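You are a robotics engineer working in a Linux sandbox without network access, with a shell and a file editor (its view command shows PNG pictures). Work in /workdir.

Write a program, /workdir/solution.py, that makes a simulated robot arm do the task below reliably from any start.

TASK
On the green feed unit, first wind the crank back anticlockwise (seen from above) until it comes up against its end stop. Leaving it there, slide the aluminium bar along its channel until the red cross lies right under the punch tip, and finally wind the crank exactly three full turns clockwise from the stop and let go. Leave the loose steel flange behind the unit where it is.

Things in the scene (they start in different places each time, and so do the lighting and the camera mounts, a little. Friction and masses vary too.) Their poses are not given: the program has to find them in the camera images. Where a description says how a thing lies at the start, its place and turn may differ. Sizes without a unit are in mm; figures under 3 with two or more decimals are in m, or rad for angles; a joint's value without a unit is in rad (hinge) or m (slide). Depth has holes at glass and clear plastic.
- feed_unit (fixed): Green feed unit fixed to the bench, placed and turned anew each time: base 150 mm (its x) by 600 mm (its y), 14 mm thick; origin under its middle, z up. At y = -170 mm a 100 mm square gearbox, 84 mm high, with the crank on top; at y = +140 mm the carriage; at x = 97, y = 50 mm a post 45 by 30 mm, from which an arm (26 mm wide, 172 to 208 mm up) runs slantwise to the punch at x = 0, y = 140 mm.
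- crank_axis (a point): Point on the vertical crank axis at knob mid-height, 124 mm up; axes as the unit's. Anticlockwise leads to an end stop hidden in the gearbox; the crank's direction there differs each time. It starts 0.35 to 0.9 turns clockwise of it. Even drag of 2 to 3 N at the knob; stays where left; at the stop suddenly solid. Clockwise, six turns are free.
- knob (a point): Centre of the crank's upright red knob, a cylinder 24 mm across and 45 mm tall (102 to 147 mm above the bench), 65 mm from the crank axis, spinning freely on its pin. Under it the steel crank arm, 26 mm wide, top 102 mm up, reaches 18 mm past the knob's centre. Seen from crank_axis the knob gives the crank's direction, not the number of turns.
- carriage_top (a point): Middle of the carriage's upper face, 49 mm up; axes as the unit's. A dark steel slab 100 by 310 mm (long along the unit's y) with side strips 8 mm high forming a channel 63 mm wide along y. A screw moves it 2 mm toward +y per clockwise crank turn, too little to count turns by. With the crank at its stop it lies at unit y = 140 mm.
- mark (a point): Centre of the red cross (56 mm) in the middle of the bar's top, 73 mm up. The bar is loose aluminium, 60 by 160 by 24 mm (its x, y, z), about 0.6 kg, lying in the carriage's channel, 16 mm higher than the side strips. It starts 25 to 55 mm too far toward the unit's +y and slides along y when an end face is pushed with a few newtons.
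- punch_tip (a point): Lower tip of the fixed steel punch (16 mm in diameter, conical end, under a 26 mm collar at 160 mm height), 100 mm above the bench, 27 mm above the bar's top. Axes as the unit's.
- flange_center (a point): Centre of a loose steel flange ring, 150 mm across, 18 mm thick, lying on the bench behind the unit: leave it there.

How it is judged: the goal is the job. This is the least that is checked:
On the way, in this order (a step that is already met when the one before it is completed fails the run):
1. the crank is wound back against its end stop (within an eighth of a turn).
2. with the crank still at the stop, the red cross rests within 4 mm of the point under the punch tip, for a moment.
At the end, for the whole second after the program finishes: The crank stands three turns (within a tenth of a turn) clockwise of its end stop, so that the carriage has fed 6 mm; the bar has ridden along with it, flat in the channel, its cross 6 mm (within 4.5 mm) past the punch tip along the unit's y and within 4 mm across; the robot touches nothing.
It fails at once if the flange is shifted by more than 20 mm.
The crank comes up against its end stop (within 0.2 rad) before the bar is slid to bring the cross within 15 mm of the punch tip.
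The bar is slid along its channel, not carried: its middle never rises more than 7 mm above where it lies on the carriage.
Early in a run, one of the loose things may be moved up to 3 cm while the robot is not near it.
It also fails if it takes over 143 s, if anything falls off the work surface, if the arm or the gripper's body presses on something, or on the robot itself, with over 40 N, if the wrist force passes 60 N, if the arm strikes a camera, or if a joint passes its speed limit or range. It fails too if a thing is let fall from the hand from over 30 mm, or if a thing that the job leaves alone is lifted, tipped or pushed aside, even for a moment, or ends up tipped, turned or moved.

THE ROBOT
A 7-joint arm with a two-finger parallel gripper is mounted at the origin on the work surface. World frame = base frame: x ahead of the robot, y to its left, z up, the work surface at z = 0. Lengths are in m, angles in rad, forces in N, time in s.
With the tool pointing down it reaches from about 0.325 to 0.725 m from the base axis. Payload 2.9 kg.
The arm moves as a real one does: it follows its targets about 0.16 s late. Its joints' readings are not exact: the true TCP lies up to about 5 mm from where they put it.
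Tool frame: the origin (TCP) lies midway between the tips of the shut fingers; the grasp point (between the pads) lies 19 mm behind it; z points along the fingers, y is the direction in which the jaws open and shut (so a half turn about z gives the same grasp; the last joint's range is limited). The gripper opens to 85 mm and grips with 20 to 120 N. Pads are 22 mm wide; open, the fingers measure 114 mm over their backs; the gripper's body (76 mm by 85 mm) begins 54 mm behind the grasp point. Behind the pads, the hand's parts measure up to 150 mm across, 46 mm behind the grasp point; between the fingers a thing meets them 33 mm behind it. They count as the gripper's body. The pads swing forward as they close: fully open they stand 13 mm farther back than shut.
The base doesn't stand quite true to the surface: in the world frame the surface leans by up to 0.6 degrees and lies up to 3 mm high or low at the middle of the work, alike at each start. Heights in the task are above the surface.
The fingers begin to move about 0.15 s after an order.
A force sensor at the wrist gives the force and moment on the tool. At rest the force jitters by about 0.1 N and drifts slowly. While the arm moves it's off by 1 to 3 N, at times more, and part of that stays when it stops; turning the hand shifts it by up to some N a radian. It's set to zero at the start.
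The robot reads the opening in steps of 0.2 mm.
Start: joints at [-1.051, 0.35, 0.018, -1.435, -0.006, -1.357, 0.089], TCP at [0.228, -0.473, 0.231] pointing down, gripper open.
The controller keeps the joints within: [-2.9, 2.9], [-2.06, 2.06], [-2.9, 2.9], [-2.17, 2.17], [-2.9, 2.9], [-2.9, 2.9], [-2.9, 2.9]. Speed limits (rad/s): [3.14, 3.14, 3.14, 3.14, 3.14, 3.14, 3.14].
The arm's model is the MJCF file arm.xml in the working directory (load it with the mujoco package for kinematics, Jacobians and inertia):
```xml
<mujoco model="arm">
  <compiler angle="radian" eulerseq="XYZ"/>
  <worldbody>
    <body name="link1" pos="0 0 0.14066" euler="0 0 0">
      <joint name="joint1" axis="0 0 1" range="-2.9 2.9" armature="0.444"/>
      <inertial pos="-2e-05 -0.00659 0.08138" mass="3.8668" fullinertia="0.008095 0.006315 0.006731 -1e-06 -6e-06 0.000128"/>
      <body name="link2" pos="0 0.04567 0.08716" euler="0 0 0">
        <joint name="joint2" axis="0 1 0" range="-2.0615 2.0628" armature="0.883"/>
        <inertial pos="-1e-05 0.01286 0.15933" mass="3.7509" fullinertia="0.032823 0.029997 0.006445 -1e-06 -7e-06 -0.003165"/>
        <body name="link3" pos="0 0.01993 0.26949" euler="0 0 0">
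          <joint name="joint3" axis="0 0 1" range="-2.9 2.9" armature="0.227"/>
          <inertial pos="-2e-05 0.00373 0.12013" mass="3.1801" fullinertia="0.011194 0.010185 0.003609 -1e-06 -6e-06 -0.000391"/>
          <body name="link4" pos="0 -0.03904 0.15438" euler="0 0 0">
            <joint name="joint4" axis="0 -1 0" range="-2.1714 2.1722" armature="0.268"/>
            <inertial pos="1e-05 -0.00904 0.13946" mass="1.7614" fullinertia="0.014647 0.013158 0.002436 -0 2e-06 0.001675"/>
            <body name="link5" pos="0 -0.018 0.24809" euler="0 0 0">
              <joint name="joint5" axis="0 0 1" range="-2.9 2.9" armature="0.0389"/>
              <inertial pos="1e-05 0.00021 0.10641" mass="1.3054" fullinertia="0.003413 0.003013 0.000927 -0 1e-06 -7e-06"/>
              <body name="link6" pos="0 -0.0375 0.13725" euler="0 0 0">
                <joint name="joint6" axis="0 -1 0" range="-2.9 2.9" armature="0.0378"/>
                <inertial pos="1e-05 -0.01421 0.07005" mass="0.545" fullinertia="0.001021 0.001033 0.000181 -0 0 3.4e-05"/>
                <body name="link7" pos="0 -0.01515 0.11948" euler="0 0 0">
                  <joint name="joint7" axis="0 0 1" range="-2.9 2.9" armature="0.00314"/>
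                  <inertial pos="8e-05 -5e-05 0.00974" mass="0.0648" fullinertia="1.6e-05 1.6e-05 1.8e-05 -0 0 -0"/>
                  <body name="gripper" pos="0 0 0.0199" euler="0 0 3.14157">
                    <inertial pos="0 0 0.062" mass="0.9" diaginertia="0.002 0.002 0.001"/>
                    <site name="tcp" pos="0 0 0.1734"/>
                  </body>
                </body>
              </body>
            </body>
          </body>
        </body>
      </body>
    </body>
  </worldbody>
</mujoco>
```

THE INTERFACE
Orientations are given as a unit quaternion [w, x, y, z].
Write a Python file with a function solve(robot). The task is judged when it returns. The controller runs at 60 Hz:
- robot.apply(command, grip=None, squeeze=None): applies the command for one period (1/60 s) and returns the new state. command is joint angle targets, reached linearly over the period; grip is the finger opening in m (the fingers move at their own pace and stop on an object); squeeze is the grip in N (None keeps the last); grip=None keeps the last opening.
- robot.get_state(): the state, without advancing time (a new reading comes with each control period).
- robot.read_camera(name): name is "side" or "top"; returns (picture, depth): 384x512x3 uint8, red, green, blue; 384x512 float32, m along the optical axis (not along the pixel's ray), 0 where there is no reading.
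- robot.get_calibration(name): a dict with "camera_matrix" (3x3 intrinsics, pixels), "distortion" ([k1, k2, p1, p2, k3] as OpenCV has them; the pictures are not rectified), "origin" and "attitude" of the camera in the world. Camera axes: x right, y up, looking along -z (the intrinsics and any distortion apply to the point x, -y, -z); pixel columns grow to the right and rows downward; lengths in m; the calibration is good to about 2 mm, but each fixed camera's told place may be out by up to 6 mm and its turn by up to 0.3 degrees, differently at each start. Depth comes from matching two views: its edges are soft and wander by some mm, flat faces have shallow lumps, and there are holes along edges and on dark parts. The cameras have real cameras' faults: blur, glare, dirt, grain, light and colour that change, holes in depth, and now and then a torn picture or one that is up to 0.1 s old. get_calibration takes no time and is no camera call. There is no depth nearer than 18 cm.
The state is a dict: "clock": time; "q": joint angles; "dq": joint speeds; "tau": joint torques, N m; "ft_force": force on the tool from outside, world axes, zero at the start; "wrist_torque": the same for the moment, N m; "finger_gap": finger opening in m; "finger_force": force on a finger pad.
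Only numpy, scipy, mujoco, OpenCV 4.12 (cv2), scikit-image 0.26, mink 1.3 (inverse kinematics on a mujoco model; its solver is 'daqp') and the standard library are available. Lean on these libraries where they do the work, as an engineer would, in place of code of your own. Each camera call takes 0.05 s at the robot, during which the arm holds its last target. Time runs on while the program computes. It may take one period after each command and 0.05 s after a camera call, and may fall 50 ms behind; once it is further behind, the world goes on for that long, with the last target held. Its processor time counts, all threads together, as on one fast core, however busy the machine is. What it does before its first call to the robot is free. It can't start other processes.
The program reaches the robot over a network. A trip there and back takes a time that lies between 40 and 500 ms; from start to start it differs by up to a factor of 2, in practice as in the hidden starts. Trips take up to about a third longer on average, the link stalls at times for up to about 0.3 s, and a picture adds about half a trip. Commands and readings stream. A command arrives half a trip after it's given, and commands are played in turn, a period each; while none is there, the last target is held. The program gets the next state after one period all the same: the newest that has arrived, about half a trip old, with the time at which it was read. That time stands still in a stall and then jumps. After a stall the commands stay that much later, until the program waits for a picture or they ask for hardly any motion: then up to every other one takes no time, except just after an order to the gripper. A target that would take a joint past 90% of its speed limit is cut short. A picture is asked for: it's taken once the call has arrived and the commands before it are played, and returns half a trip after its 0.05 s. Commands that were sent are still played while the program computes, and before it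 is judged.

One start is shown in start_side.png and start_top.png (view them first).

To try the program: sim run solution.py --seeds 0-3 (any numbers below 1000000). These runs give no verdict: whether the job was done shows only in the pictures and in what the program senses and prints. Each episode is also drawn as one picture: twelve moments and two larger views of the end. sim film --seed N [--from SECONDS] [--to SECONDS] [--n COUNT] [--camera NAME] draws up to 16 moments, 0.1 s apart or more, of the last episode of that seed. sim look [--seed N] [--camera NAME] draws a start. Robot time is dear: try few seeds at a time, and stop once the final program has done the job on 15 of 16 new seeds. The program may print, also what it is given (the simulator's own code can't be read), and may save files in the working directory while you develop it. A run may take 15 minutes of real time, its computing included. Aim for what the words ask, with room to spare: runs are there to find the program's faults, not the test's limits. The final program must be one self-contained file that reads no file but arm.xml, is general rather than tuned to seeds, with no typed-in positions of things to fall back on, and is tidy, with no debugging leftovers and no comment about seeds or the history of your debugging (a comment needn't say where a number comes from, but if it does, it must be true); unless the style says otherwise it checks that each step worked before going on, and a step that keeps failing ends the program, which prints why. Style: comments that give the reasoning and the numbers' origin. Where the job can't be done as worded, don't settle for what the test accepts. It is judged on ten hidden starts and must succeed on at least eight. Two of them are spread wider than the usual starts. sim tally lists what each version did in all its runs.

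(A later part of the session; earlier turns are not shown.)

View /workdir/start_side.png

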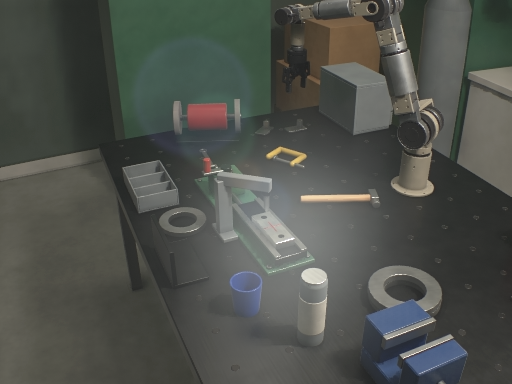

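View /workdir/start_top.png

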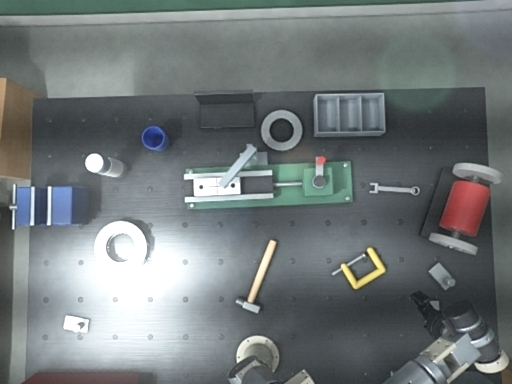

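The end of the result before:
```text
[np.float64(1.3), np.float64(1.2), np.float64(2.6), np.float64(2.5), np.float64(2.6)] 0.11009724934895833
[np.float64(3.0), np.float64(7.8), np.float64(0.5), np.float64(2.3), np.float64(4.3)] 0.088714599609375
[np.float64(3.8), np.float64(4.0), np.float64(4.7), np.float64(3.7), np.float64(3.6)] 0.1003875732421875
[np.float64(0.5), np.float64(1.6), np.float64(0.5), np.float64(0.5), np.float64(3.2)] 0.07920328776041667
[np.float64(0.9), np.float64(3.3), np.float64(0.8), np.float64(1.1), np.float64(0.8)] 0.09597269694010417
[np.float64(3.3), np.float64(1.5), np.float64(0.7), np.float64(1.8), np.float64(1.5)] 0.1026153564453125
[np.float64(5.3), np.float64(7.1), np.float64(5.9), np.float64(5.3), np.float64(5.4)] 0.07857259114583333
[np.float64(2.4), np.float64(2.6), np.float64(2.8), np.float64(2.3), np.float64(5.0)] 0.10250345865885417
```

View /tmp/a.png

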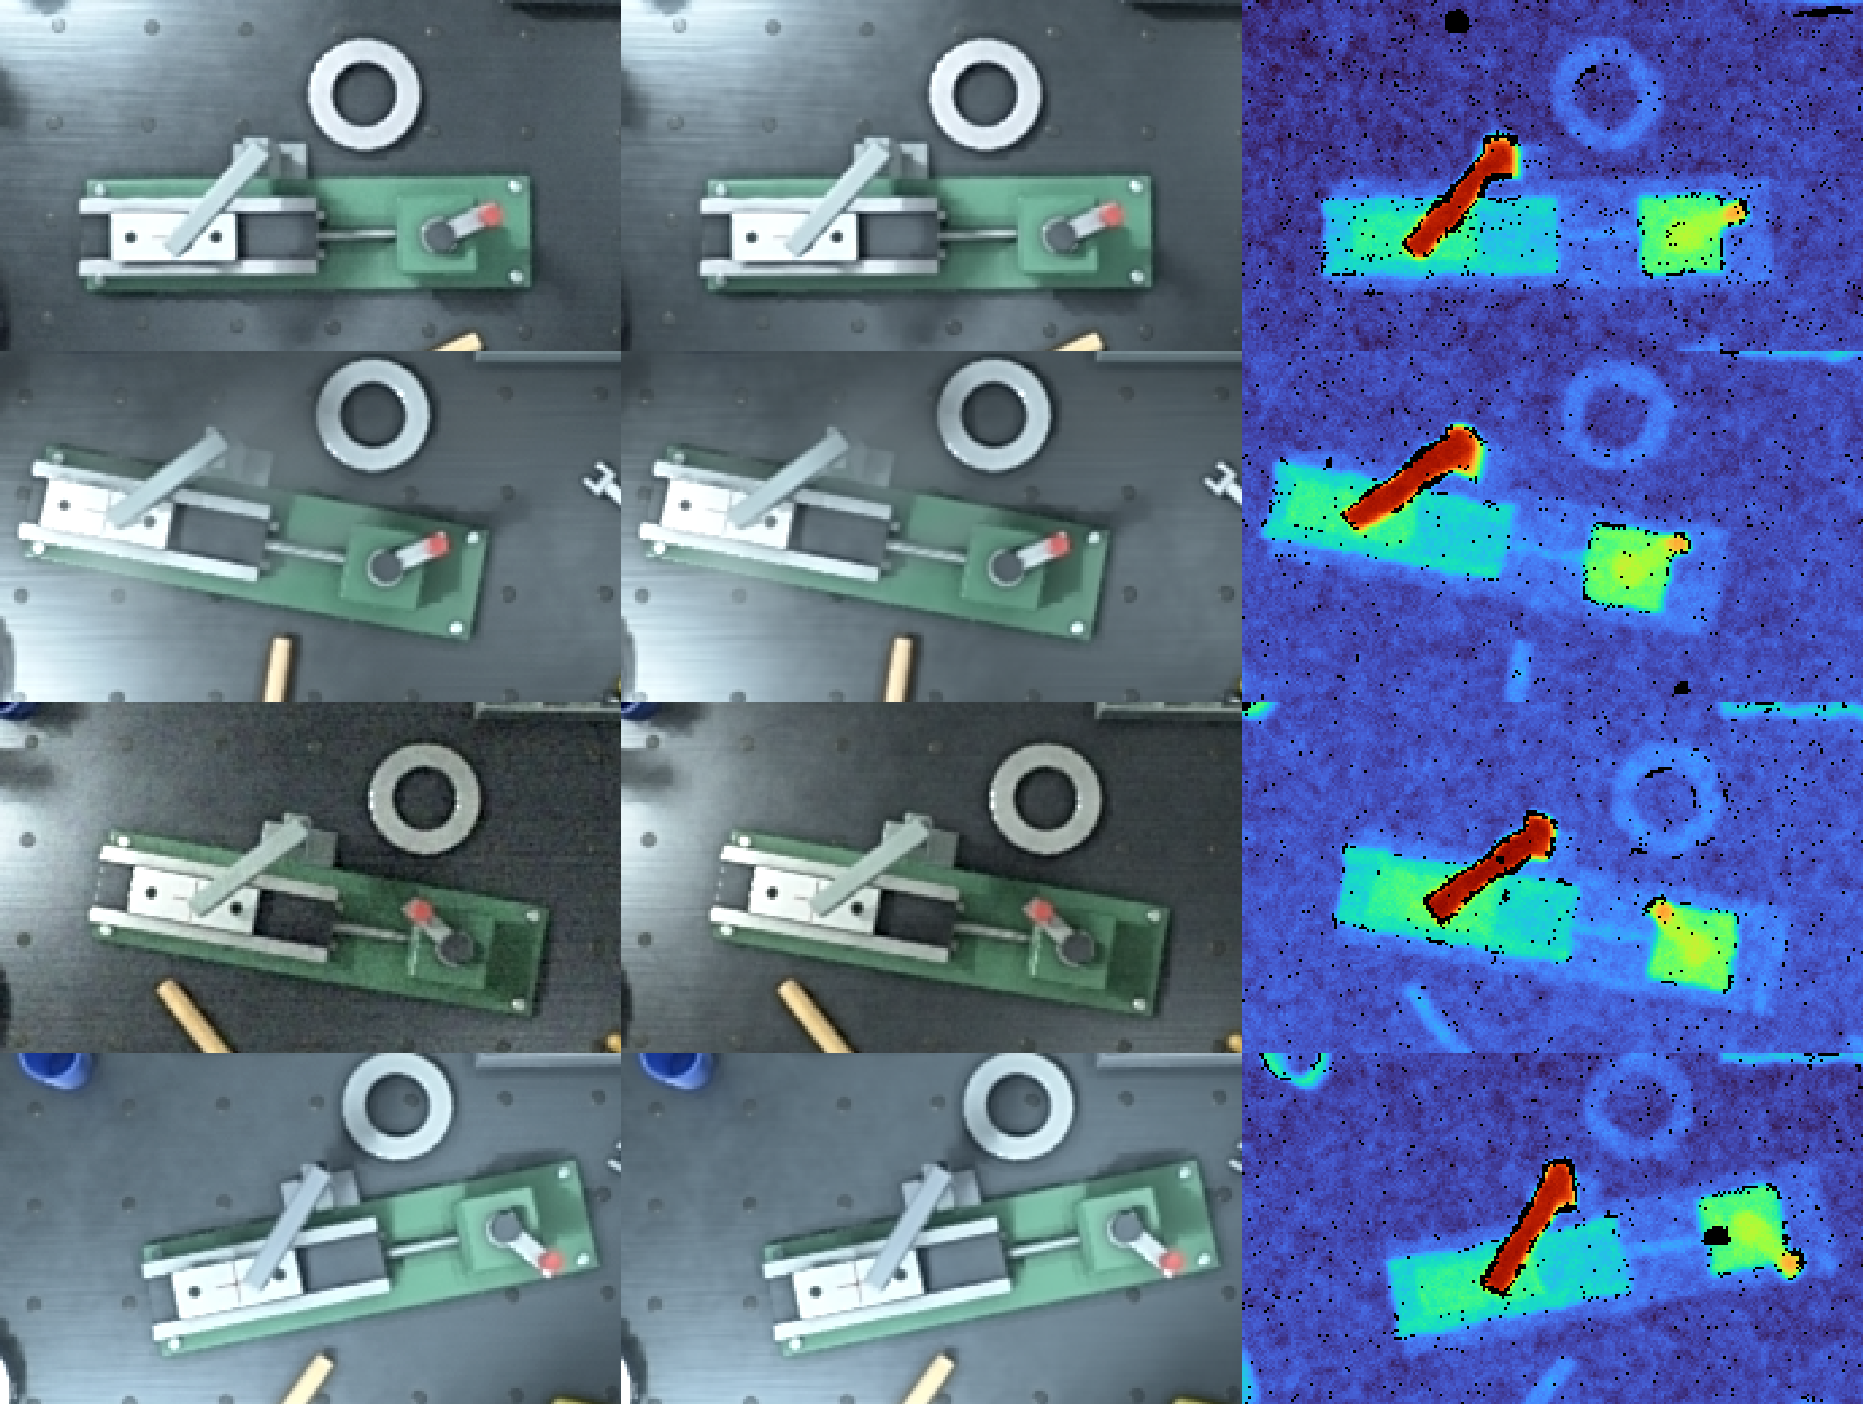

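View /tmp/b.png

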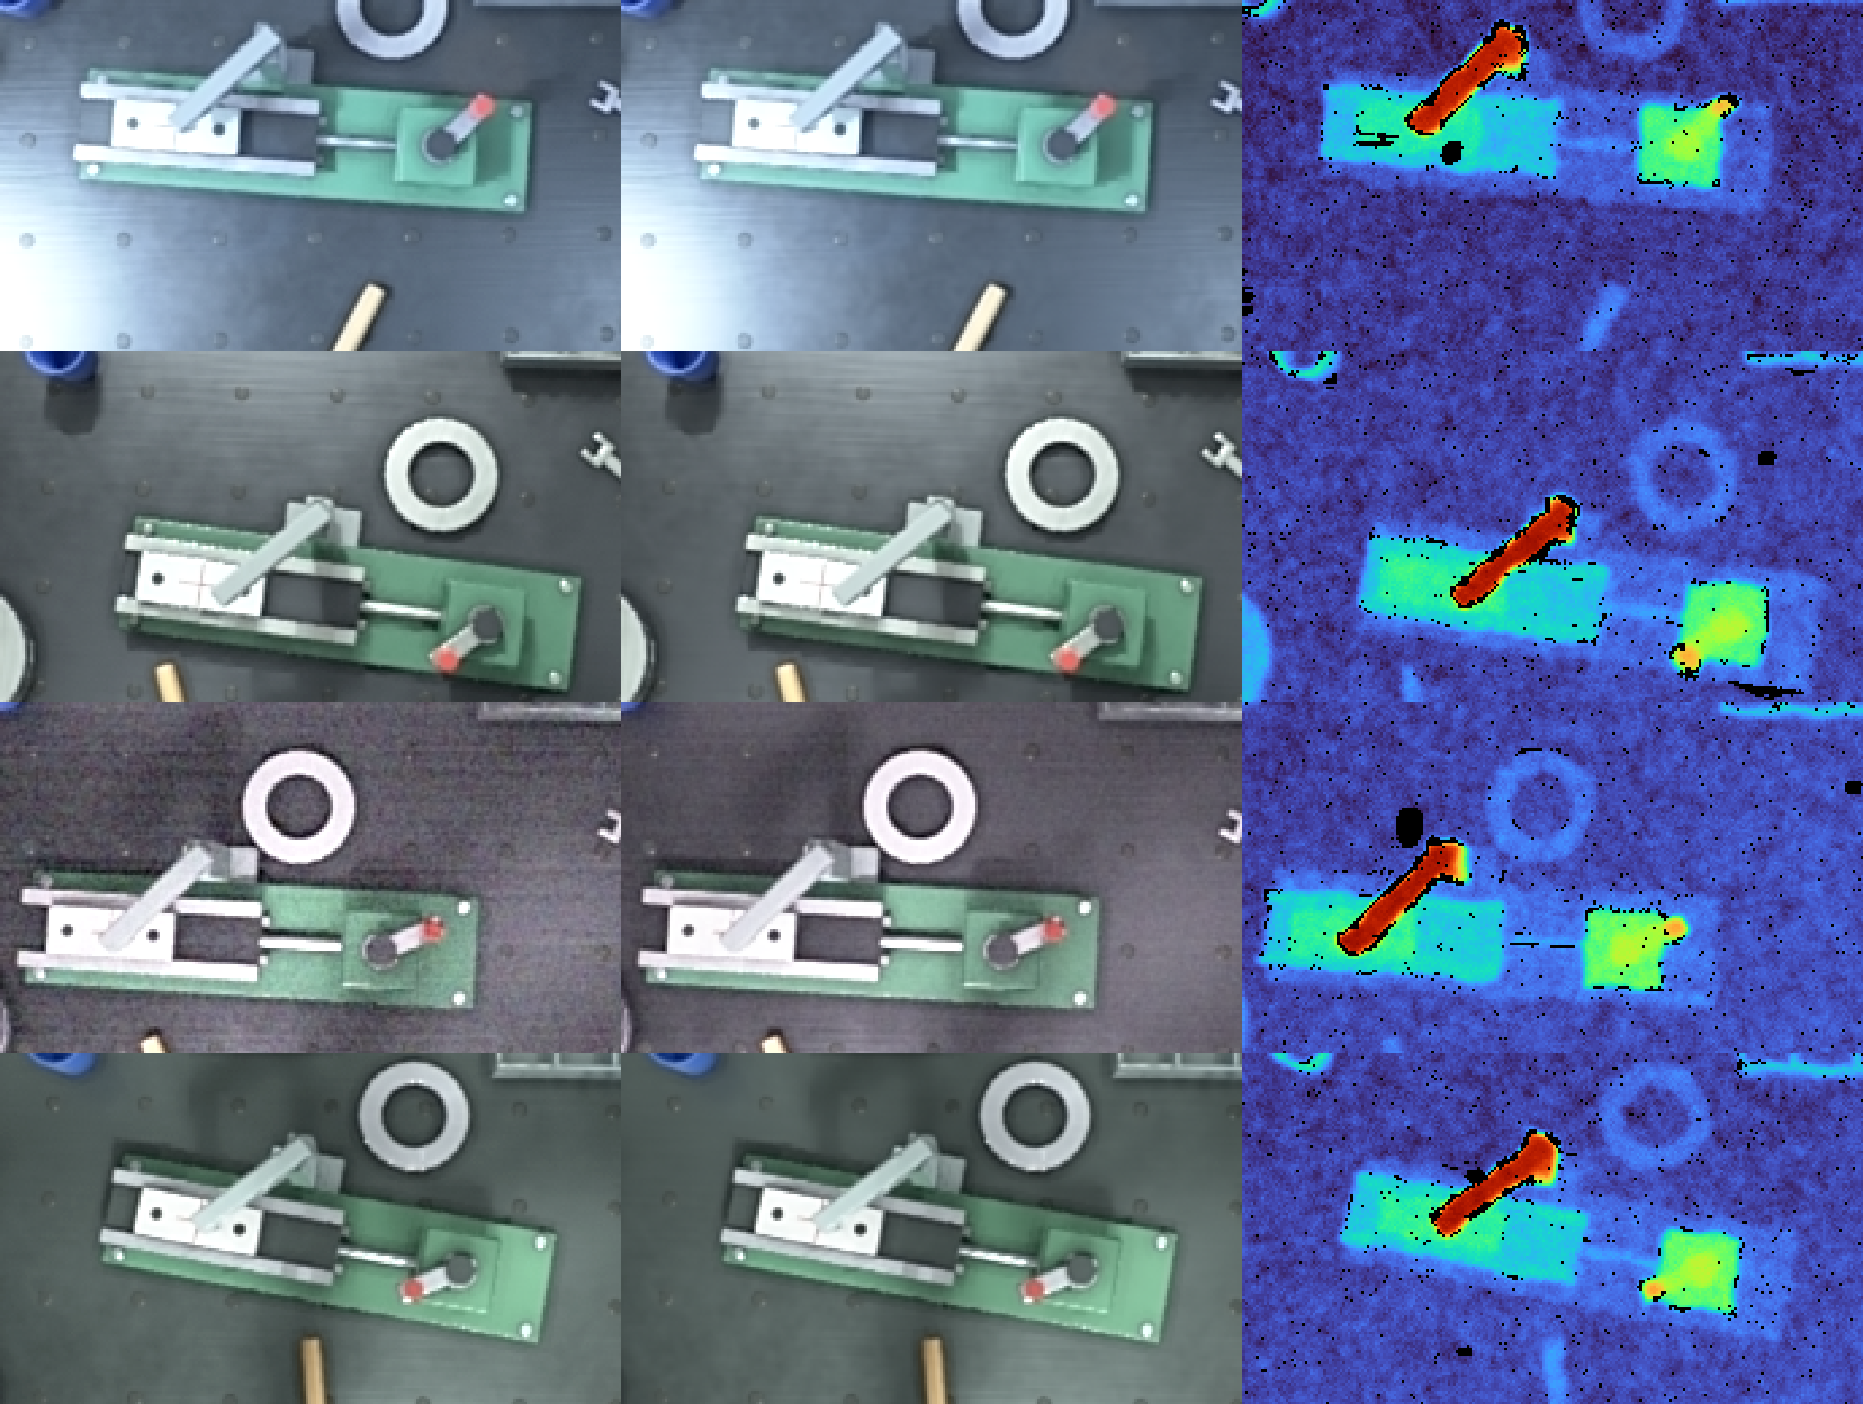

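```bash
cd /workdir; cat > perc.py <<'E'
import cv2
import numpy as np
from scipy.ndimage import gaussian_filter1d
from scipy.optimize import least_squares
from scipy.spatial.transform import Rotation

cv2.setNumThreads(1)
MM = 1e-3

def rot_z(a):
    c, s = np.cos(a), np.sin(a)
    return np.array([[c, -s, 0], [s, c, 0], [0, 0, 1.]])

class Camera:
    def __init__(self, cal):
        self.K = np.asarray(cal["camera_matrix"], float)
        self.dist = np.asarray(cal["distortion"], float)
        self.origin = np.asarray(cal["origin"], float)
        self.R = Rotation.from_quat(cal["attitude"], scalar_first=True).as_matrix() @ np.diag([1., -1, -1])
    def project(self, p):
        c = (p - self.origin) @ self.R
        x, y = c[..., 0] / c[..., 2], c[..., 1] / c[..., 2]
        k1, k2, p1, p2, k3 = self.dist
        r = x * x + y * y
        g = 1 + r * (k1 + r * (k2 + r * k3))
        u = x * g + 2 * p1 * x * y + p2 * (r + 2 * x * x)
        v = y * g + 2 * p2 * x * y + p1 * (r + 2 * y * y)
        return np.stack([self.K[0, 0] * u + self.K[0, 2], self.K[1, 1] * v + self.K[1, 2]], -1)
    def sample(self, img, p):
        uv = self.project(p).astype(np.float32)
        return cv2.remap(img, uv, None, cv2.INTER_CUBIC)
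    def cloud(self, depth):
        v, u = np.nonzero(depth > 0)
        n = cv2.undistortPoints(np.c_[u, v].astype(float)[:, None], self.K, self.dist)[:, 0]
        return (np.c_[n, np.ones(len(n))] * depth[v, u, None]) @ self.R.T + self.origin

class Unit:
    def __init__(s, x, y, z, yaw):
        s.origin = np.array([x, y, z]); s.yaw = yaw; s.R = rot_z(yaw)
    def world(s, p):
        return np.asarray(p) * MM @ s.R.T + s.origin

def height_model(x, y):
    h = np.zeros_like(x)
    h[(abs(x) < 75) & (abs(y) < 300)] = 14
    h[(abs(x) < 50) & (abs(y - 140) < 155)] = 55
    h[(abs(x) < 30) & (abs(y - 180) < 80)] = 73
    h[(abs(x) < 50) & (abs(y + 170) < 50)] = 88
    along, across = ((x * 97 - (y - 140) * 90) / 132.3, (x * 90 + (y - 140) * 97) / 132.3)
    h[(along > -10) & (along < 145) & (abs(across) < 13)] = 208
    return h

def coarse(cam, depth):
    p = cam.cloud(depth)
    cell = 0.008
    lo = np.array([-0.05, -0.70]); n = (140, 175)
    p = p[(p[:, 2] > -0.04) & (p[:, 2] < 0.26)]
    ij = np.floor((p[:, :2] - lo) / cell).astype(int)
    ok = ((ij >= 0) & (ij < n)).all(1)
    p, ij = p[ok], ij[ok]
    bench = np.median(p[p[:, 2] < 0.015, 2])
    k = ij[:, 0] * n[1] + ij[:, 1]
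    cnt = np.bincount(k, minlength=n[0] * n[1]).reshape(n)
    H = np.bincount(k, np.clip((p[:, 2] - bench) / MM, -10, 120), n[0] * n[1]).reshape(n) / np.maximum(cnt, 1)
    seen = (cnt > 0).astype(np.float32); H = H.astype(np.float32)
    g = np.arange(-42, 43) * cell / MM
    X, Y = np.meshgrid(g, g, indexing="ij")
    best = (np.inf,)
    for yaw in np.radians(np.arange(-180, 180, 4)):
        c, s = np.cos(yaw), np.sin(yaw)
        x, y = c * X + s * Y, -s * X + c * Y
        T = np.minimum(height_model(x, y), 120).astype(np.float32)
        # gain over an empty bench
        score = -2 * cv2.matchTemplate(H, T, cv2.TM_CCORR) + cv2.matchTemplate(seen, T * T, cv2.TM_CCORR)
        M = ((abs(x) < 90) & (abs(y) < 315)).astype(np.float32)
        score = cv2.matchTemplate(H, T, cv2.TM_CCORR) / np.sqrt(1+np.maximum(cv2.matchTemplate(H*H, M, cv2.TM_CCORR),0) * (T * T).sum())
        i, j = np.unravel_index(score.argmax(), score.shape)
        if -score[i, j] < best[0]:
            best = (-score[i, j], lo[0] + (i + 42.5) * cell, lo[1] + (j + 42.5) * cell, bench, yaw)
    return best
E
cat > v3.py <<'E'
import pickle,glob,time
from perc import *
D=[pickle.load(open(f,'rb')) for f in sorted(glob.glob('data/g*.pkl'))]
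rows=[]
for d in D:
    cam=Camera(d['cal']['top']);t=time.time()
    b=coarse(cam,d['top'][0][1]);print(np.round(b,4),time.time()-t)
    u=Unit(*b[1:]);y,x=np.meshgrid(np.arange(320,-321,-1.),np.arange(130,-91,-1.))
    rows.append(cam.sample(d['top'][0][0],u.world(np.stack([x,y,x*0+57],-1)))[...,::-1])
cv2.imwrite('/tmp/a.png',np.hstack([np.vstack(rows[:4]),np.vstack(rows[4:])]))
E
python v3.py
```

View /tmp/a.png

```text
[-0.9444  0.466   0.04   -0.0028  0.0698] 0.34185242652893066
[-0.9508  0.554   0.08    0.001  -0.2094] 0.3430476188659668
[-0.956   0.514  -0.008   0.004  -0.1396] 0.34493112564086914
[-0.9444  0.522  -0.056   0.      0.1396] 0.34438490867614746
[-0.9491  0.61    0.016  -0.0058 -0.0698] 0.3378005027770996
[-0.9553  0.466  -0.024  -0.0024 -0.0698] 0.3300018310546875
[-9.456e-01  4.900e-01  8.000e-02  2.000e-04 -6.980e-02] 0.3316330909729004
[-9.471e-01  5.460e-01  8.000e-03 -3.000e-04 -2.094e-01] 0.3272862434387207
```

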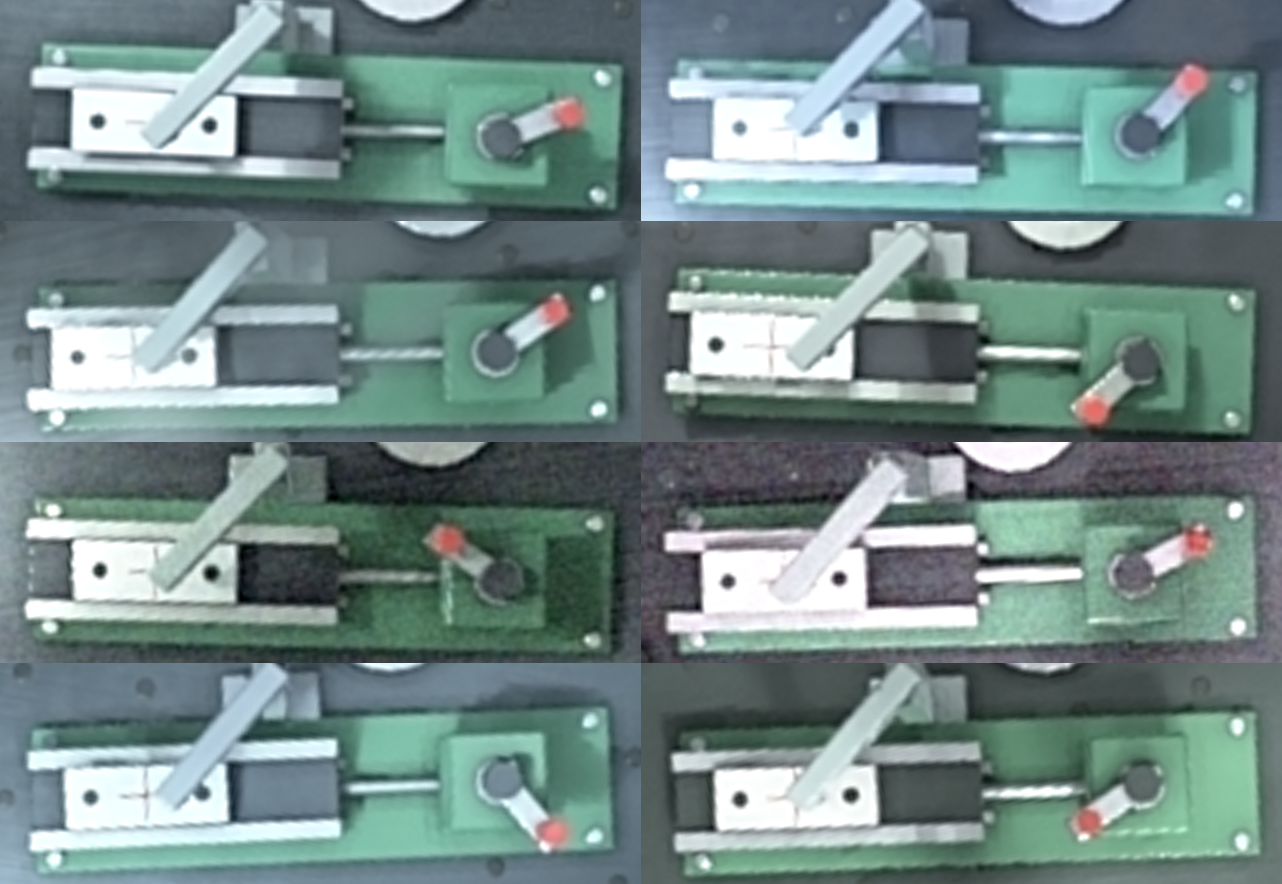

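```bash
cd /workdir; cat >> perc.py <<'E'

def hidden_by_arm(cam, unit, p, margin=8):
    """p: world points."""
    eye = (cam.origin - unit.origin) @ unit.R / MM
    q = (p - unit.origin) @ unit.R / MM
    hid = np.zeros(q.shape[:-1], bool)
    for z in (172, 208):
        s = q + (eye - q) * ((z - q[..., 2]) / (eye[2] - q[..., 2]))[..., None]
        x, y = s[..., 0], s[..., 1] - 140
        along, across = (x * 97 - y * 90) / 132.3, (x * 90 + y * 97) / 132.3
        hid |= (along > -13 - margin) & (abs(across) < 13 + margin)
    return hid

def peak(v):
    i = int(np.clip(v.argmax(), 1, len(v) - 2))
    den = v[i - 1] - 2 * v[i] + v[i + 1]
    return i + (np.clip(0.5 * (v[i - 1] - v[i + 1]) / den, -1, 1) if den < 0 else 0)

def edge_list():
    E=[]
    for s in (-1, 1):
        for y in range(0, 290, 20): E.append(('so%d'%s,(s * 50, y, 57), (s, 0, 0), 9, 0))
        for y in (0, 20, 40): E.append(('si%d'%s,(s * 31.5, y, 57), (-s, 0, 0), 9, 0))
        for x in (37,44):
            E.append(('e-',(s * x, -15, 57), (0, -1, 0), 2, 0))
            E.append(('e+',(s * x, 295, 57), (0, 1, 0), 2, 0))
        for y in range(-280, -20, 20): E.append(('b%d'%s,(s * 75, y, 14), (s, 0, 0), 9, 1))
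    for x in (-40,-20,0,20,40): E.append(('be',(x, -300, 14), (0, -1, 0), 9, 1))
    return E

def refine(cam, img, pose, verbose=False):
    f = img.astype(np.float32)
    ch = [f.mean(2), f[..., 1] - (f[..., 0] + f[..., 2]) / 2]
    E = edge_list()
    P = np.array([e[1] for e in E], float); N = np.array([e[2] for e in E], float)
    T = np.cross(N, [0, 0, 1])
    for reach in (14, 8, 6):
        u = Unit(*pose); off = np.arange(-reach, reach + 1.)
        meas = []; 
        for e, p, n, t in zip(E, P, N, T):
            g = u.world(p + off[:, None, None] * n + np.linspace(-e[3], e[3], 7)[:, None] * t)
            prof = cam.sample(ch[e[4]], g).mean(1)
            d = -gaussian_filter1d(prof, 1.5, order=1, mode='nearest')
            meas.append((peak(d) - reach, d.max(), hidden_by_arm(cam, u, g[reach]).any()))
        o, st, hid = np.array(meas).T
        ok = (hid == 0) & (abs(o) < reach - 1)
        A = np.c_[N[:, :2], (P[:, 0] * N[:, 1] - P[:, 1] * N[:, 0]) / 300]
        w = np.array([0.3 if e[0]=='be' else 1 for e in E])
        r = least_squares(lambda v: ((A @ v - o)*w)[ok], np.zeros(3), loss='soft_l1', f_scale=0.7)
        dx = u.R[:2, :2] @ r.x[:2] * MM
        pose = (pose[0] + dx[0], pose[1] + dx[1], pose[2], pose[3] + r.x[2] / 300)
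    if verbose:
        res = o - A @ r.x; names = np.array([e[0] for e in E])
        print('  '+' '.join('%s %.1f/%.1f(%d)' % (n, np.median(res[ok & (names == n)]), np.std(res[ok & (names == n)]),(ok & (names == n)).sum()) for n in sorted(set(names))))
    return pose
E
cat > v3.py <<'E'
import pickle,glob,time
from perc import *
D=[pickle.load(open(f,'rb')) for f in sorted(glob.glob('data/g*.pkl'))]
rows=[];S={}
for d in D:
    cam=Camera(d['cal']['top']);t=time.time()
    b=coarse(cam,d['top'][0][1])
    ps=[refine(cam,f[0],b[1:],i==0) for i,f in enumerate(d['top'])];print(np.round(ps[0],4),np.round(np.std(ps,0)*1e3,2))
    u=Unit(*ps[0]);y,x=np.meshgrid(np.arange(320,-321,-.5),np.arange(130,-91,-.5))
    for z in (14,73,106):S.setdefault(z,[]).append(cam.sample(d['top'][0][0],u.world(np.stack([x,y,x*0+z],-1)))[...,::-1])
cv2.imwrite('/tmp/a.png',np.vstack([np.mean(v,0) for v in S.values()]))
E
python v3.py
```

View /tmp/a.png

```text
  b-1 1.2/1.3(13) b1 0.4/1.2(13) be 2.5/0.4(5) e+ 1.0/0.3(4) e- 0.4/0.1(4) si-1 0.2/0.1(3) si1 -0.1/0.0(3) so-1 0.0/0.5(15) so1 0.0/0.5(11)
[ 0.4679  0.0349 -0.0028  0.0307] [0.08 0.01 0.   0.69]
  b-1 0.2/0.7(13) b1 0.2/1.7(13) be 1.6/0.7(5) e+ 0.4/0.4(4) e- 0.2/0.4(4) si-1 0.6/0.1(3) si1 -0.6/0.0(3) so-1 -0.4/0.9(15) so1 -0.4/0.2(10)
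[ 0.5501  0.0785  0.001  -0.1979] [0.16 0.05 0.   1.04]
  b-1 0.1/1.2(13) b1 -0.2/1.5(13) be 2.6/0.6(5) e+ 0.8/0.6(4) e- 0.5/0.4(4) si-1 0.7/0.2(3) si1 -0.0/0.1(3) so-1 -0.6/0.3(15) so1 -1.0/0.2(11)
[ 0.5105 -0.0094  0.004  -0.1656] [0.13 0.03 0.   0.76]
  b-1 0.6/1.2(12) b1 0.0/1.2(13) be -0.9/0.9(5) e+ -0.3/0.4(4) e- -0.2/0.4(4) si-1 0.6/0.1(3) si1 -0.4/0.0(3) so-1 -0.4/0.7(15) so1 -0.3/0.3(11)
[ 0.5267 -0.0587  0.      0.178 ] [0.07 0.02 0.   0.38]
  b-1 0.5/1.0(13) b1 0.1/1.4(11) be 2.1/0.6(5) e+ 1.1/1.1(4) e- 0.2/0.3(4) si-1 0.2/0.2(3) si1 0.1/0.2(3) so-1 -0.8/1.0(15) so1 -0.4/0.3(10)
[ 0.6059  0.0145 -0.0058 -0.0909] [0.11 0.02 0.   0.68]
  b-1 1.9/1.5(12) b1 0.6/0.8(13) be 1.9/0.7(5) e+ -0.0/0.3(4) e- -0.2/0.5(4) si-1 0.3/0.2(3) si1 0.2/0.1(3) so-1 -0.0/0.2(15) so1 -0.1/0.5(11)
[ 0.4643 -0.0247 -0.0024 -0.108 ] [0.05 0.02 0.   0.35]
  b-1 0.5/0.7(13) b1 0.8/1.4(13) be 0.9/1.0(5) e+ 0.5/0.4(4) e- 0.2/0.5(4) si-1 1.7/0.1(3) si1 0.8/0.2(3) so-1 0.3/0.3(15) so1 0.5/0.5(10)
[ 4.864e-01  8.040e-02  2.000e-04 -4.870e-02] [0.14 0.07 0.   0.7 ]
  b-1 0.3/1.0(13) b1 0.2/1.1(13) be -0.4/0.7(5) e+ -0.7/0.2(4) e- -0.7/0.4(4) si-1 0.4/0.0(3) si1 0.3/0.1(3) so-1 -0.6/0.3(15) so1 -0.8/0.4(10)
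[ 5.462e-01  1.700e-03 -3.000e-04 -1.759e-01] [0.04 0.05 0.   0.23]
[ WARN:0@5.414] global loadsave.cpp:1063 imwrite_ Unsupported depth image for selected encoder is fallbacked to CV_8U.
```

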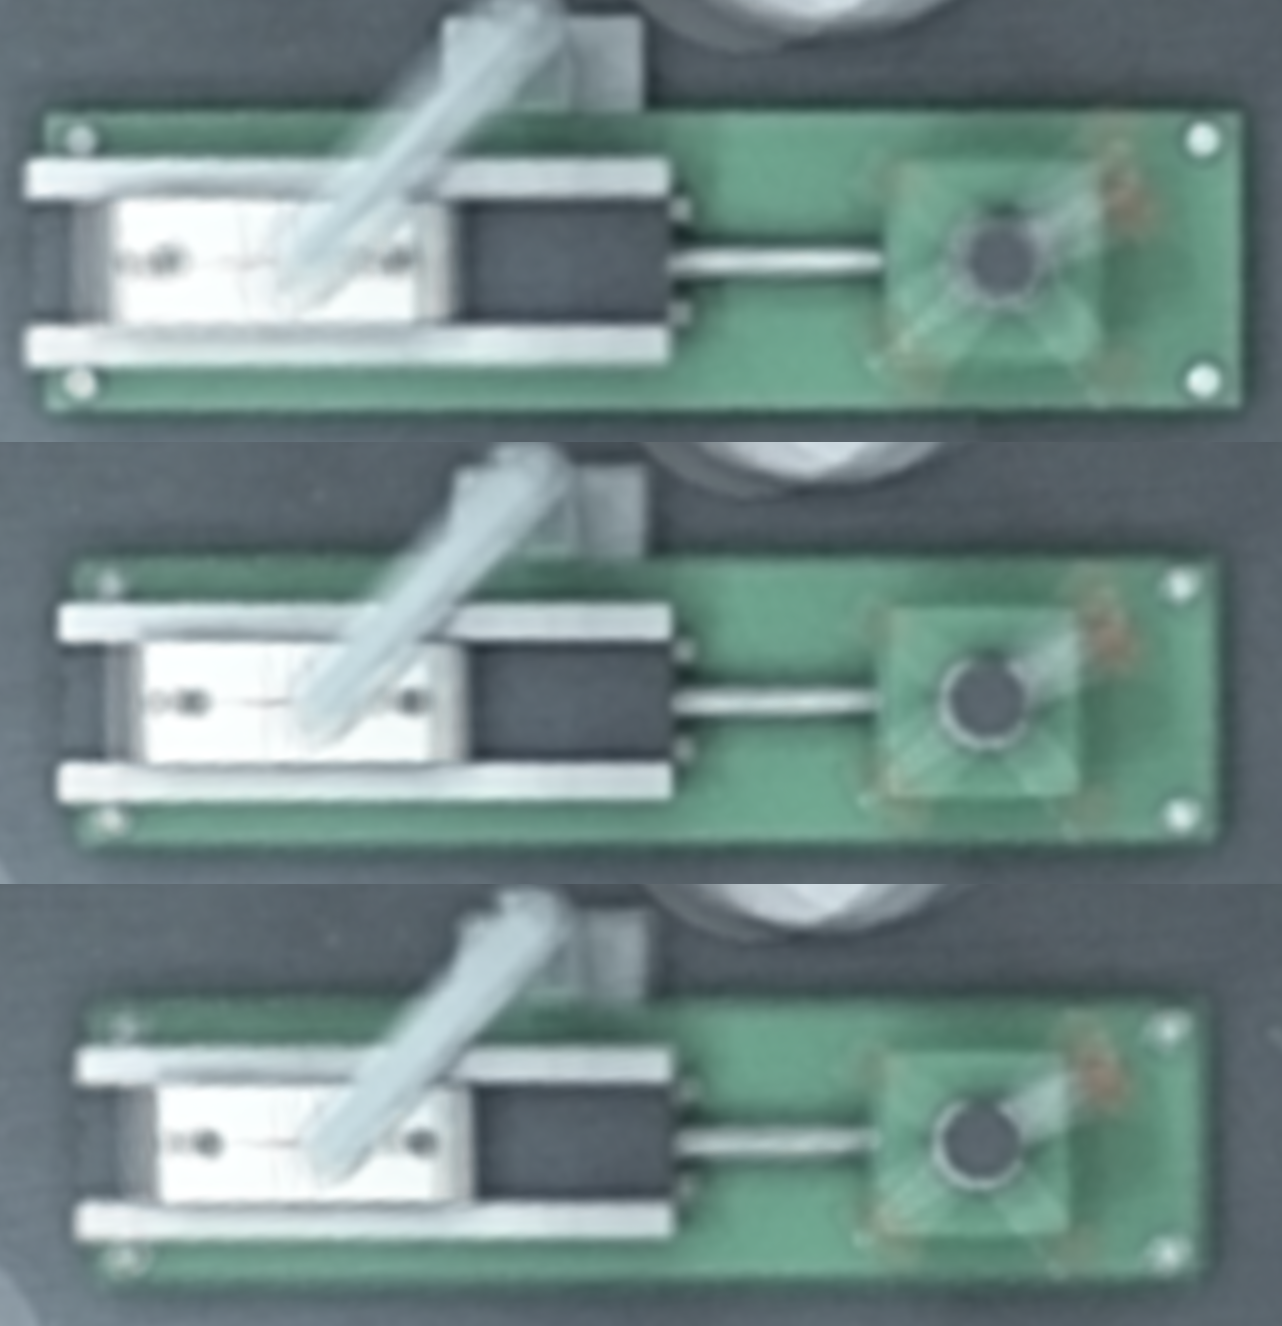

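```bash
cd /workdir; cat >> perc.py <<'E'

def find_knob(cam, unit, img):
    f = img.astype(np.float32)
    red = f[..., 0] - np.maximum(f[..., 1], f[..., 2])
    x, y = np.meshgrid(np.arange(-90, 91.), np.arange(-90, 91.))
    m = cv2.GaussianBlur(cam.sample(red, unit.world(np.stack([x, y - 170, x * 0 + 135], -1))), (0, 0), 3)
    ring = abs(np.hypot(x, y) - 65) < 8
    i = np.argmax(np.where(ring, m, -999))
    w = np.maximum(m - m.flat[i] / 2, 0) * (np.hypot(x - x.flat[i], y - y.flat[i]) < 22)
    cx, cy = (w * x).sum() / w.sum(), (w * y).sum() / w.sum()
    return np.arctan2(cy, cx), np.hypot(cx, cy), m.flat[i]
E
cat > mot.py <<'E'
import mujoco, mink
DT = 1 / 60
def down(a):
    y = np.array([np.cos(a), np.sin(a), 0]); z = np.array([0, 0, -1.])
    return np.c_[np.cross(y, z), y, z]
class Arm:
    def __init__(s, robot):
        s.robot = robot
        s.model = mujoco.MjModel.from_xml_path('arm.xml')
        s.cfg = mink.Configuration(s.model); s.data = mujoco.MjData(s.model)
        s.task = mink.FrameTask('tcp', 'site', 1.0, 0.3)
        s.post = mink.PostureTask(s.model, cost=np.array([0,0,1e-2,0,0,0,0])+1e-4)
        s.state = robot.get_state(); s.q = s.state['q'].copy()
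        s.cfg.update(s.q); s.post.set_target(s.q*[1,1,0,1,1,1,1])
        s.p, R = s.fk(s.q); s.a = np.arctan2(R[1, 1], R[0, 1]); s.log = []; s.tag=''; s.grip=0.085
    def fk(s, q):
        s.data.qpos[:] = q; mujoco.mj_kinematics(s.model, s.data)
        return s.data.site_xpos[0].copy(), s.data.site_xmat[0].reshape(3, 3).copy()
    def step(s, p, a):
        s.task.set_target(mink.SE3.from_rotation_and_translation(mink.SO3.from_matrix(down(a)), p))
        for _ in range(2):
            s.cfg.integrate_inplace(mink.solve_ik(s.cfg, [s.task, s.post], DT, 'daqp', damping=1e-3), DT)
        s.p, s.a = np.array(p), a
        s.state = st = s.robot.apply(s.cfg.q, s.grip, 20)
        s.log.append((s.tag, s.p, a, s.fk(st['q'])[0], s.cfg.q, dict(st)))
    def move(s, p, a=None, v=0.2):
        p0, a0 = s.p, s.a; a = a0 if a is None else a
        n = int(max(1.875*np.linalg.norm(p - p0) / v, 1.875*abs(a - a0) / 1.5, 0.4) / DT)
        for i in range(1, n + 1):
            t = i / n; t = t**3 * (10 - 15 * t + 6 * t * t)
            s.step(p0 + t * (p - p0), a0 + t * (a - a0))
    def hold(s, t):
        for _ in range(int(t / DT)): s.step(s.p, s.a)
    def probe(s, d, dist, v, lim):
        s.hold(1.0); f0 = s.state['ft_force']; p0 = s.p
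        for i in range(int(dist / v / DT)):
            s.step(p0 + d * v * DT * i, s.a)
            if np.linalg.norm(s.state['ft_force'] - f0) > lim: break
        s.hold(1.2)
E
cat > exp1.py <<'E'
import pickle
def solve(robot):
    arm=Arm(robot); cam=Camera(robot.get_calibration('top'))
    img,dep=robot.read_camera('top')
    u=Unit(*refine(cam,img,coarse(cam,dep)[1:])); th,r,m=find_knob(cam,u,img); print(u.origin,u.yaw,th,r,m,arm.a)
    arm.grip=0
    sy=-1 if np.sin(th)>0 else 1; sx=-1 if np.cos(th)>0 else 1
    a=u.yaw+np.pi*np.round((arm.a+1-u.yaw)/np.pi); print(a)
    arm.move(u.world([sx*85,-170+sy*25,200]),a,0.4)
    arm.move(u.world([sx*85,-170+sy*25,65]))
    arm.tag='x'; arm.probe(-sx*u.R[:,0],0.045,0.005,6); arm.tag=''
    arm.move(u.world([sx*85,-170+sy*25,65]))
    arm.move(u.world([sx*85,-170+sy*85,70]))
    arm.move(u.world([sx*25,-170+sy*85,70]))
    arm.tag='y'; arm.probe(-sy*u.R[:,1],0.045,0.005,6); arm.tag=''
    arm.move(u.world([sx*25,-170+sy*85,70]))
    arm.move(u.world([sx*25,-170+sy*85,105]))
    arm.move(u.world([sx*38,-170+sy*38,105]))
    arm.tag='z'; arm.probe(-u.R[:,2],0.04,0.003,4); arm.tag=''
    arm.move(u.world([sx*38,-170+sy*38,200]))
    pickle.dump((arm.log,u.origin,u.yaw),open('data/e1.pkl','wb'))
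E
cat perc.py mot.py exp1.py > t.py; sim run t.py --seeds 1
cat > p1.py <<'E'
import pickle,numpy as np
from perc import *
L,o,yaw=pickle.load(open('data/e1.pkl','rb'));R=rot_z(yaw)
np.set_printoptions(precision=1,suppress=True,linewidth=160)
for tag in 'xyz':
    l=[x for x in L if x[0]==tag]
    print(tag,l[0][4].round(2).tolist())
    for x in l[55:-150:30]+l[-150::6]: print('%.2f'%x[5]['clock'],(x[1]-o)@R*1e3,(x[3]-o)@R*1e3,x[5]['ft_force']@R,x[5]['finger_gap'])
E
python p1.py; python -c "import matplotlib"
```

```text
seed 1: ran (36.93 s, 0.37 s of it while the program computed)
  peaks (forces smoothed over 0.04 s; joint_speed as a share of its limit): {'wrist_N': 17.68, 'joint_speed': 0.29}
  printed:
    [ 5.26650042e-01 -5.86986238e-02  6.81422229e-06] 0.17803709274159848 -2.458924336640191 64.18549880472573 89.95904 -2.695910944935732
    -2.9635555608481945
seed 1 drawn, picture: /workdir/pics/film_9_1.png
1 run
x [-0.22, 0.8, -0.0, -1.16, 0.0, -1.18, 1.17]
5.34 [  85. -145.   65.] [  84.9 -145.3   65.3] [-0.3 -0.1  0. ] 0.0
5.92 [  82.9 -145.    65. ] [  85.1 -144.9   65. ] [-0.3 -0.2  0.1] 0.0
6.42 [  80.4 -145.    65. ] [  83.6 -144.2   63.2] [-0.   0.1  0.2] 0.0
6.92 [  77.9 -145.    65. ] [  81.4 -144.1   63.8] [-0.3  0.2  0. ] 0.0
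7.38 [  75.4 -145.    65. ] [  79.1 -144.8   64.9] [-0.3 -0.   0. ] 0.0
7.92 [  72.9 -145.    65. ] [  76.8 -144.8   65. ] [-0.2 -0.1  0.1] 0.0
8.43 [  70.4 -145.    65. ] [  74.1 -145.1   65. ] [-0.2 -0.1  0.1] 0.0
8.90 [  67.9 -145.    65. ] [  71.7 -145.2   65. ] [-0.2 -0.   0.1] 0.0
9.11 [  67. -145.   65.] [  70.6 -145.2   65. ] [-0.1 -0.2  0. ] 0.0
9.21 [  66.5 -145.    65. ] [  70.1 -145.2   65. ] [-0.2 -0.1  0.2] 0.0
9.28 [  66. -145.   65.] [  69.8 -145.2   65. ] [-0.   0.1  0. ] 0.0
9.38 [  65.5 -145.    65. ] [  69.3 -145.2   65. ] [-0.4 -0.   0.1] 0.0
9.49 [  65. -145.   65.] [  68.7 -145.2   65. ] [-0.1  0.1 -0.1] 0.0
9.60 [  64.5 -145.    65. ] [  68.2 -145.2   65. ] [-0.1  0.1  0.2] 0.0
9.70 [  64. -145.   65.] [  67.7 -145.2   65. ] [-0.  -0.   0.2] 0.0
9.78 [  63.5 -145.    65. ] [  67.3 -145.2   65. ] [-0.2  0.   0.2] 0.0
9.88 [  63. -145.   65.] [  66.8 -145.2   65. ] [-0.1  0.   0.2] 0.0
9.97 [  62.5 -145.    65. ] [  66.3 -145.2   65. ] [ 0.   0.1 -0.1] -0.0
10.07 [  62. -145.   65.] [  66.4 -145.2   65.1] [0.3 0.2 0. ] -0.0
10.19 [  61.5 -145.    65. ] [  66.3 -145.2   65.1] [ 1.4 -0.3 -0.7] -0.0
10.28 [  61. -145.   65.] [  66.3 -145.    65.1] [ 3.  -1.5 -1.4] -0.0
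10.38 [  60.6 -145.    65. ] [  66.3 -145.    65.1] [ 5.7 -2.  -2.9] -0.0
10.51 [  60.6 -145.    65. ] [  66.2 -145.    65.2] [ 7.4 -3.  -3.9] -0.0
10.58 [  60.6 -145.    65. ] [  66.2 -145.    65.2] [ 7.9 -4.1 -4.5] -0.0
10.68 [  60.6 -145.    65. ] [  66.2 -145.    65.2] [ 8.8 -4.8 -5.2] -0.0
10.81 [  60.6 -145.    65. ] [  66.2 -145.    65.2] [10.2 -5.4 -6.1] -0.0
10.91 [  60.6 -145.    65. ] [  66.2 -145.    65.2] [11.6 -5.9 -6.7] -0.0
11.00 [  60.6 -145.    65. ] [  66.2 -145.    65.3] [12.6 -6.4 -7.4] -0.0
11.07 [  60.6 -145.    65. ] [  66.2 -145.    65.3] [13.4 -6.6 -7.8] -0.0
11.18 [  60.6 -145.    65. ] [  66.2 -145.    65.3] [13.8 -7.  -8.1] -0.0
11.30 [  60.6 -145.    65. ] [  66.2 -145.    65.3] [14.  -6.9 -8.3] -0.0
11.40 [  60.6 -145.    65. ] [  66.2 -145.    65.3] [14.  -7.1 -8.2] -0.0
11.44 [  60.6 -145.    65. ] [  66.2 -145.    65.3] [14.1 -7.2 -8.2] -0.0
y [-0.16, 0.62, -0.01, -1.47, 0.01, -1.06, 1.23]
14.03 [ 25. -85.  70.] [ 24.7 -85.3  70. ] [-0.1 -0.1 -0.1] 0.0
14.51 [ 25.  -87.1  70. ] [ 25.  -84.9  70. ] [-0.1  0.1 -0. ] 0.0
14.99 [ 25.  -89.6  70. ] [ 24.6 -85.8  70. ] [-0.1  0.1  0.1] 0.0
15.47 [ 25.  -92.1  70. ] [ 24.4 -87.9  70.4] [-0.2 -0.2  0. ] 0.0
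15.99 [ 25.  -94.6  70. ] [ 25.1 -90.8  70.6] [-0.2 -0.2 -0.1] 0.0
16.52 [ 25.  -97.1  70. ] [ 25.  -93.4  70. ] [-0.3 -0.  -0.2] 0.0
17.01 [ 25.  -99.6  70. ] [ 25.1 -95.6  70. ] [-0.2 -0.1  0.1] 0.0
17.48 [  25.  -102.1   70. ] [ 25.1 -97.9  70. ] [-0.1  0.1 -0.1] 0.0
18.02 [  25.  -104.6   70. ] [  25.1 -100.6   70. ] [-0.1  0.1 -0. ] 0.0
18.51 [  25.  -107.1   70. ] [  25.  -103.3   70. ] [-0.3 -0.   0.1] 0.0
19.02 [  25.  -109.6   70. ] [  25.1 -105.8   70. ] [-0.2 -0.1  0.2] 0.0
19.40 [  25.  -112.1   70. ] [  25.1 -107.7   70. ] [ 0.1 -0.2 -0.1] 0.0
20.02 [  25.  -114.6   70. ] [  25.1 -110.8   70. ] [-0.2  0.  -0.2] 0.0
20.50 [  25.  -117.1   70. ] [  24.8 -113.6   70. ] [-0.1  0.1 -0.1] 0.0
20.58 [  25.  -117.5   70. ] [  24.8 -114.    70. ] [-0.3 -0.1 -0. ] 0.0
20.67 [  25. -118.   70.] [  24.9 -114.4   70. ] [-0.2 -0.  -0. ] 0.0
20.77 [  25.  -118.5   70. ] [  24.9 -114.8   70. ] [-0.1 -0.1  0.1] 0.0
20.83 [  25. -119.   70.] [  24.9 -115.2   70. ] [-0.2 -0.3  0.1] 0.0
20.91 [  25.  -119.5   70. ] [  24.9 -115.5   70. ] [-0.4 -0.2 -0.1] 0.0
21.05 [  25. -120.   70.] [  24.9 -116.1   70. ] [-0.2 -0.1  0.1] 0.0
21.15 [  25.  -120.5   70. ] [  24.9 -116.5   70. ] [-0.1 -0.1 -0.2] 0.0
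21.27 [  25. -121.   70.] [  24.9 -116.8   70. ] [-0.3  0.5  0.3] 0.0
21.32 [  25.  -121.5   70. ] [  25.1 -116.9   70. ] [-0.5  0.6  0.4] -0.0
21.42 [  25. -122.   70.] [  25.2 -116.9   69.9] [-0.6  0.7  0.4] 0.0
21.52 [  25.  -122.5   70. ] [  25.4 -116.9   69.9] [-0.9  0.8  0.1] -0.0
21.62 [  25. -123.   70.] [  25.7 -116.9   69.9] [-0.8  0.7  0.1] -0.0
21.79 [  25.  -123.5   70. ] [  26.1 -116.9   69.9] [-0.2  3.6  0.8] -0.0
21.91 [  25.  -123.9   70. ] [  26.1 -116.9   69.9] [-0.4  6.5  2.1] -0.0
22.00 [  25.  -123.9   70. ] [  26.1 -116.9   69.9] [-0.5  7.6  2.7] 0.0
22.10 [  25.  -123.9   70. ] [  26.1 -116.9   69.9] [-0.7  8.7  3.3] 0.0
22.20 [  25.  -123.9   70. ] [  26.1 -116.9   69.9] [-1.1  9.4  4. ] 0.0
22.30 [  25.  -123.9   70. ] [  26.2 -116.9   70. ] [-1.3 10.4  4.5] 0.0
22.37 [  25.  -123.9   70. ] [  26.2 -116.9   70. ] [-1.6 11.   4.9] 0.0
22.47 [  25.  -123.9   70. ] [  26.2 -116.9   70. ] [-2.  11.9  5.6] 0.0
22.57 [  25.  -123.9   70. ] [  26.2 -116.9   70. ] [-2.3 12.9  6.1] 0.0
22.69 [  25.  -123.9   70. ] [  26.2 -116.9   70. ] [-2.4 12.9  6.4] 0.0
22.79 [  25.  -123.9   70. ] [  26.2 -116.9   70. ] [-2.5 12.9  6.3] 0.0
22.88 [  25.  -123.9   70. ] [  26.2 -116.9   70. ] [-2.5 13.   6.4] 0.0
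22.98 [  25.  -123.9   70. ] [  26.2 -116.9   70. ] [-2.6 12.9  6.2] 0.0
z [-0.23, 0.65, 0.0, -1.31, -0.0, -1.18, 1.17]
25.22 [  38. -132.  105.] [  40.5 -128.2  105.8] [-0.1 -0.3  0.2] 0.0
25.65 [  38.  -132.   103.8] [  37.7 -132.7  105. ] [-0.1 -0.  -0. ] 0.0
26.26 [  38.  -132.   102.2] [  37.9 -132.1  104.5] [ 0.  -0.1 -0. ] 0.0
26.77 [  38.  -132.   100.7] [  39.  -132.2  103.6] [-0.1 -0.   0.3] 0.0
27.19 [  38.  -132.    99.2] [  38.4 -131.9  101.8] [-0.1 -0.   0.1] 0.0
27.68 [  38.  -132.    97.7] [  38.1 -131.8  100.3] [-0.2 -0.2  0.3] 0.0
28.25 [  38.  -132.    96.2] [  37.9 -132.    98.6] [-0.1 -0.1  0.1] 0.0
28.76 [  38.  -132.    94.8] [  37.9 -132.    97.1] [-0.1 -0.1  0.1] 0.0
29.21 [  38.  -132.    93.2] [  37.9 -132.    95.7] [-0.  0.  0.] 0.0
29.76 [  38.  -132.    91.8] [  37.9 -132.    94.1] [-0.1 -0.1  0.1] 0.0
30.26 [  38.  -132.    90.2] [  37.8 -132.3   92.6] [-0.3 -0.1  0.2] 0.0
30.74 [  38.  -132.    88.8] [  37.9 -132.2   91.2] [-0.2  0.1  0.1] 0.0
31.25 [  38.  -132.    87.2] [  38.1 -131.9   89.6] [0.  0.1 0.2] 0.0
31.46 [  38.  -132.    86.5] [  38. -132.   89.] [-0.1 -0.   0.3] 0.0
31.56 [  38.  -132.    86.2] [  38.1 -131.9   88.7] [-0.  -0.1  0.3] 0.0
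31.71 [  38.  -132.    85.9] [  38.1 -132.    88.2] [-0.2 -0.1  0.1] 0.0
31.82 [  38.  -132.    85.6] [  38.1 -131.9   87.9] [-0.3 -0.1  0.2] 0.0
31.91 [  38.  -132.    85.3] [  38.1 -131.9   87.6] [-0.1  0.1  0.2] 0.0
31.94 [  38. -132.   85.] [  38.1 -131.9   87.5] [-0.2  0.   0.1] 0.0
32.04 [  38.  -132.    84.7] [  38.1 -131.9   87.2] [-0.1 -0.1  0.3] 0.0
32.21 [  38.  -132.    84.4] [  38.1 -131.9   86.7] [-0.3 -0.   0.3] 0.0
32.33 [  38.  -132.    84.1] [  38.1 -131.9   86.4] [-0.4 -0.   0.3] 0.0
32.42 [  38.  -132.    83.8] [  38.1 -131.9   86.1] [-0.2  0.   0.1] 0.0
32.52 [  38.  -132.    83.5] [  38.1 -131.9   85.8] [-0.1  0.   0.8] 0.0
32.62 [  38.  -132.    83.2] [  38.1 -131.9   85.8] [-0.3  0.1  1.5] 0.0
32.73 [  38.  -132.    82.9] [  38.  -131.9   85.7] [-0.5  0.2  3. ] -0.0
32.80 [  38.  -132.    82.7] [  38.1 -132.    85.7] [-1.   0.8  5.5] 0.0
32.90 [  38.  -132.    82.7] [  38.1 -132.    85.7] [-1.4  1.   7.3] 0.0
32.90 [  38.  -132.    82.7] [  38.1 -132.    85.7] [-1.4  1.   7.3] 0.0
33.00 [  38.  -132.    82.7] [  38.1 -132.    85.7] [-1.8  1.1  8.5] 0.0
33.17 [  38.  -132.    82.7] [  38.1 -132.    85.6] [-2.3  1.4 10.3] 0.0
33.32 [  38.  -132.    82.7] [  38.1 -132.    85.6] [-2.8  1.7 11.6] 0.0
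33.42 [  38.  -132.    82.7] [  38.1 -132.    85.6] [-3.2  1.9 12.8] 0.0
33.52 [  38.  -132.    82.7] [  38.1 -132.    85.6] [-3.5  2.2 13.6] 0.0
33.62 [  38.  -132.    82.7] [  38.1 -132.    85.6] [-3.6  2.1 14. ] 0.0
33.72 [  38.  -132.    82.7] [  38.1 -132.    85.6] [-3.5  2.1 14.1] 0.0
33.82 [  38.  -132.    82.7] [  38.1 -132.    85.6] [-3.6  2.2 14.1] 0.0
33.89 [  38.  -132.    82.7] [  38.1 -132.    85.6] [-3.7  2.1 14.1] 0.0
Traceback (most recent call last):
  File "<string>", line 1, in <module>
    import matplotlib
ModuleNotFoundError: No module named 'matplotlib'
```

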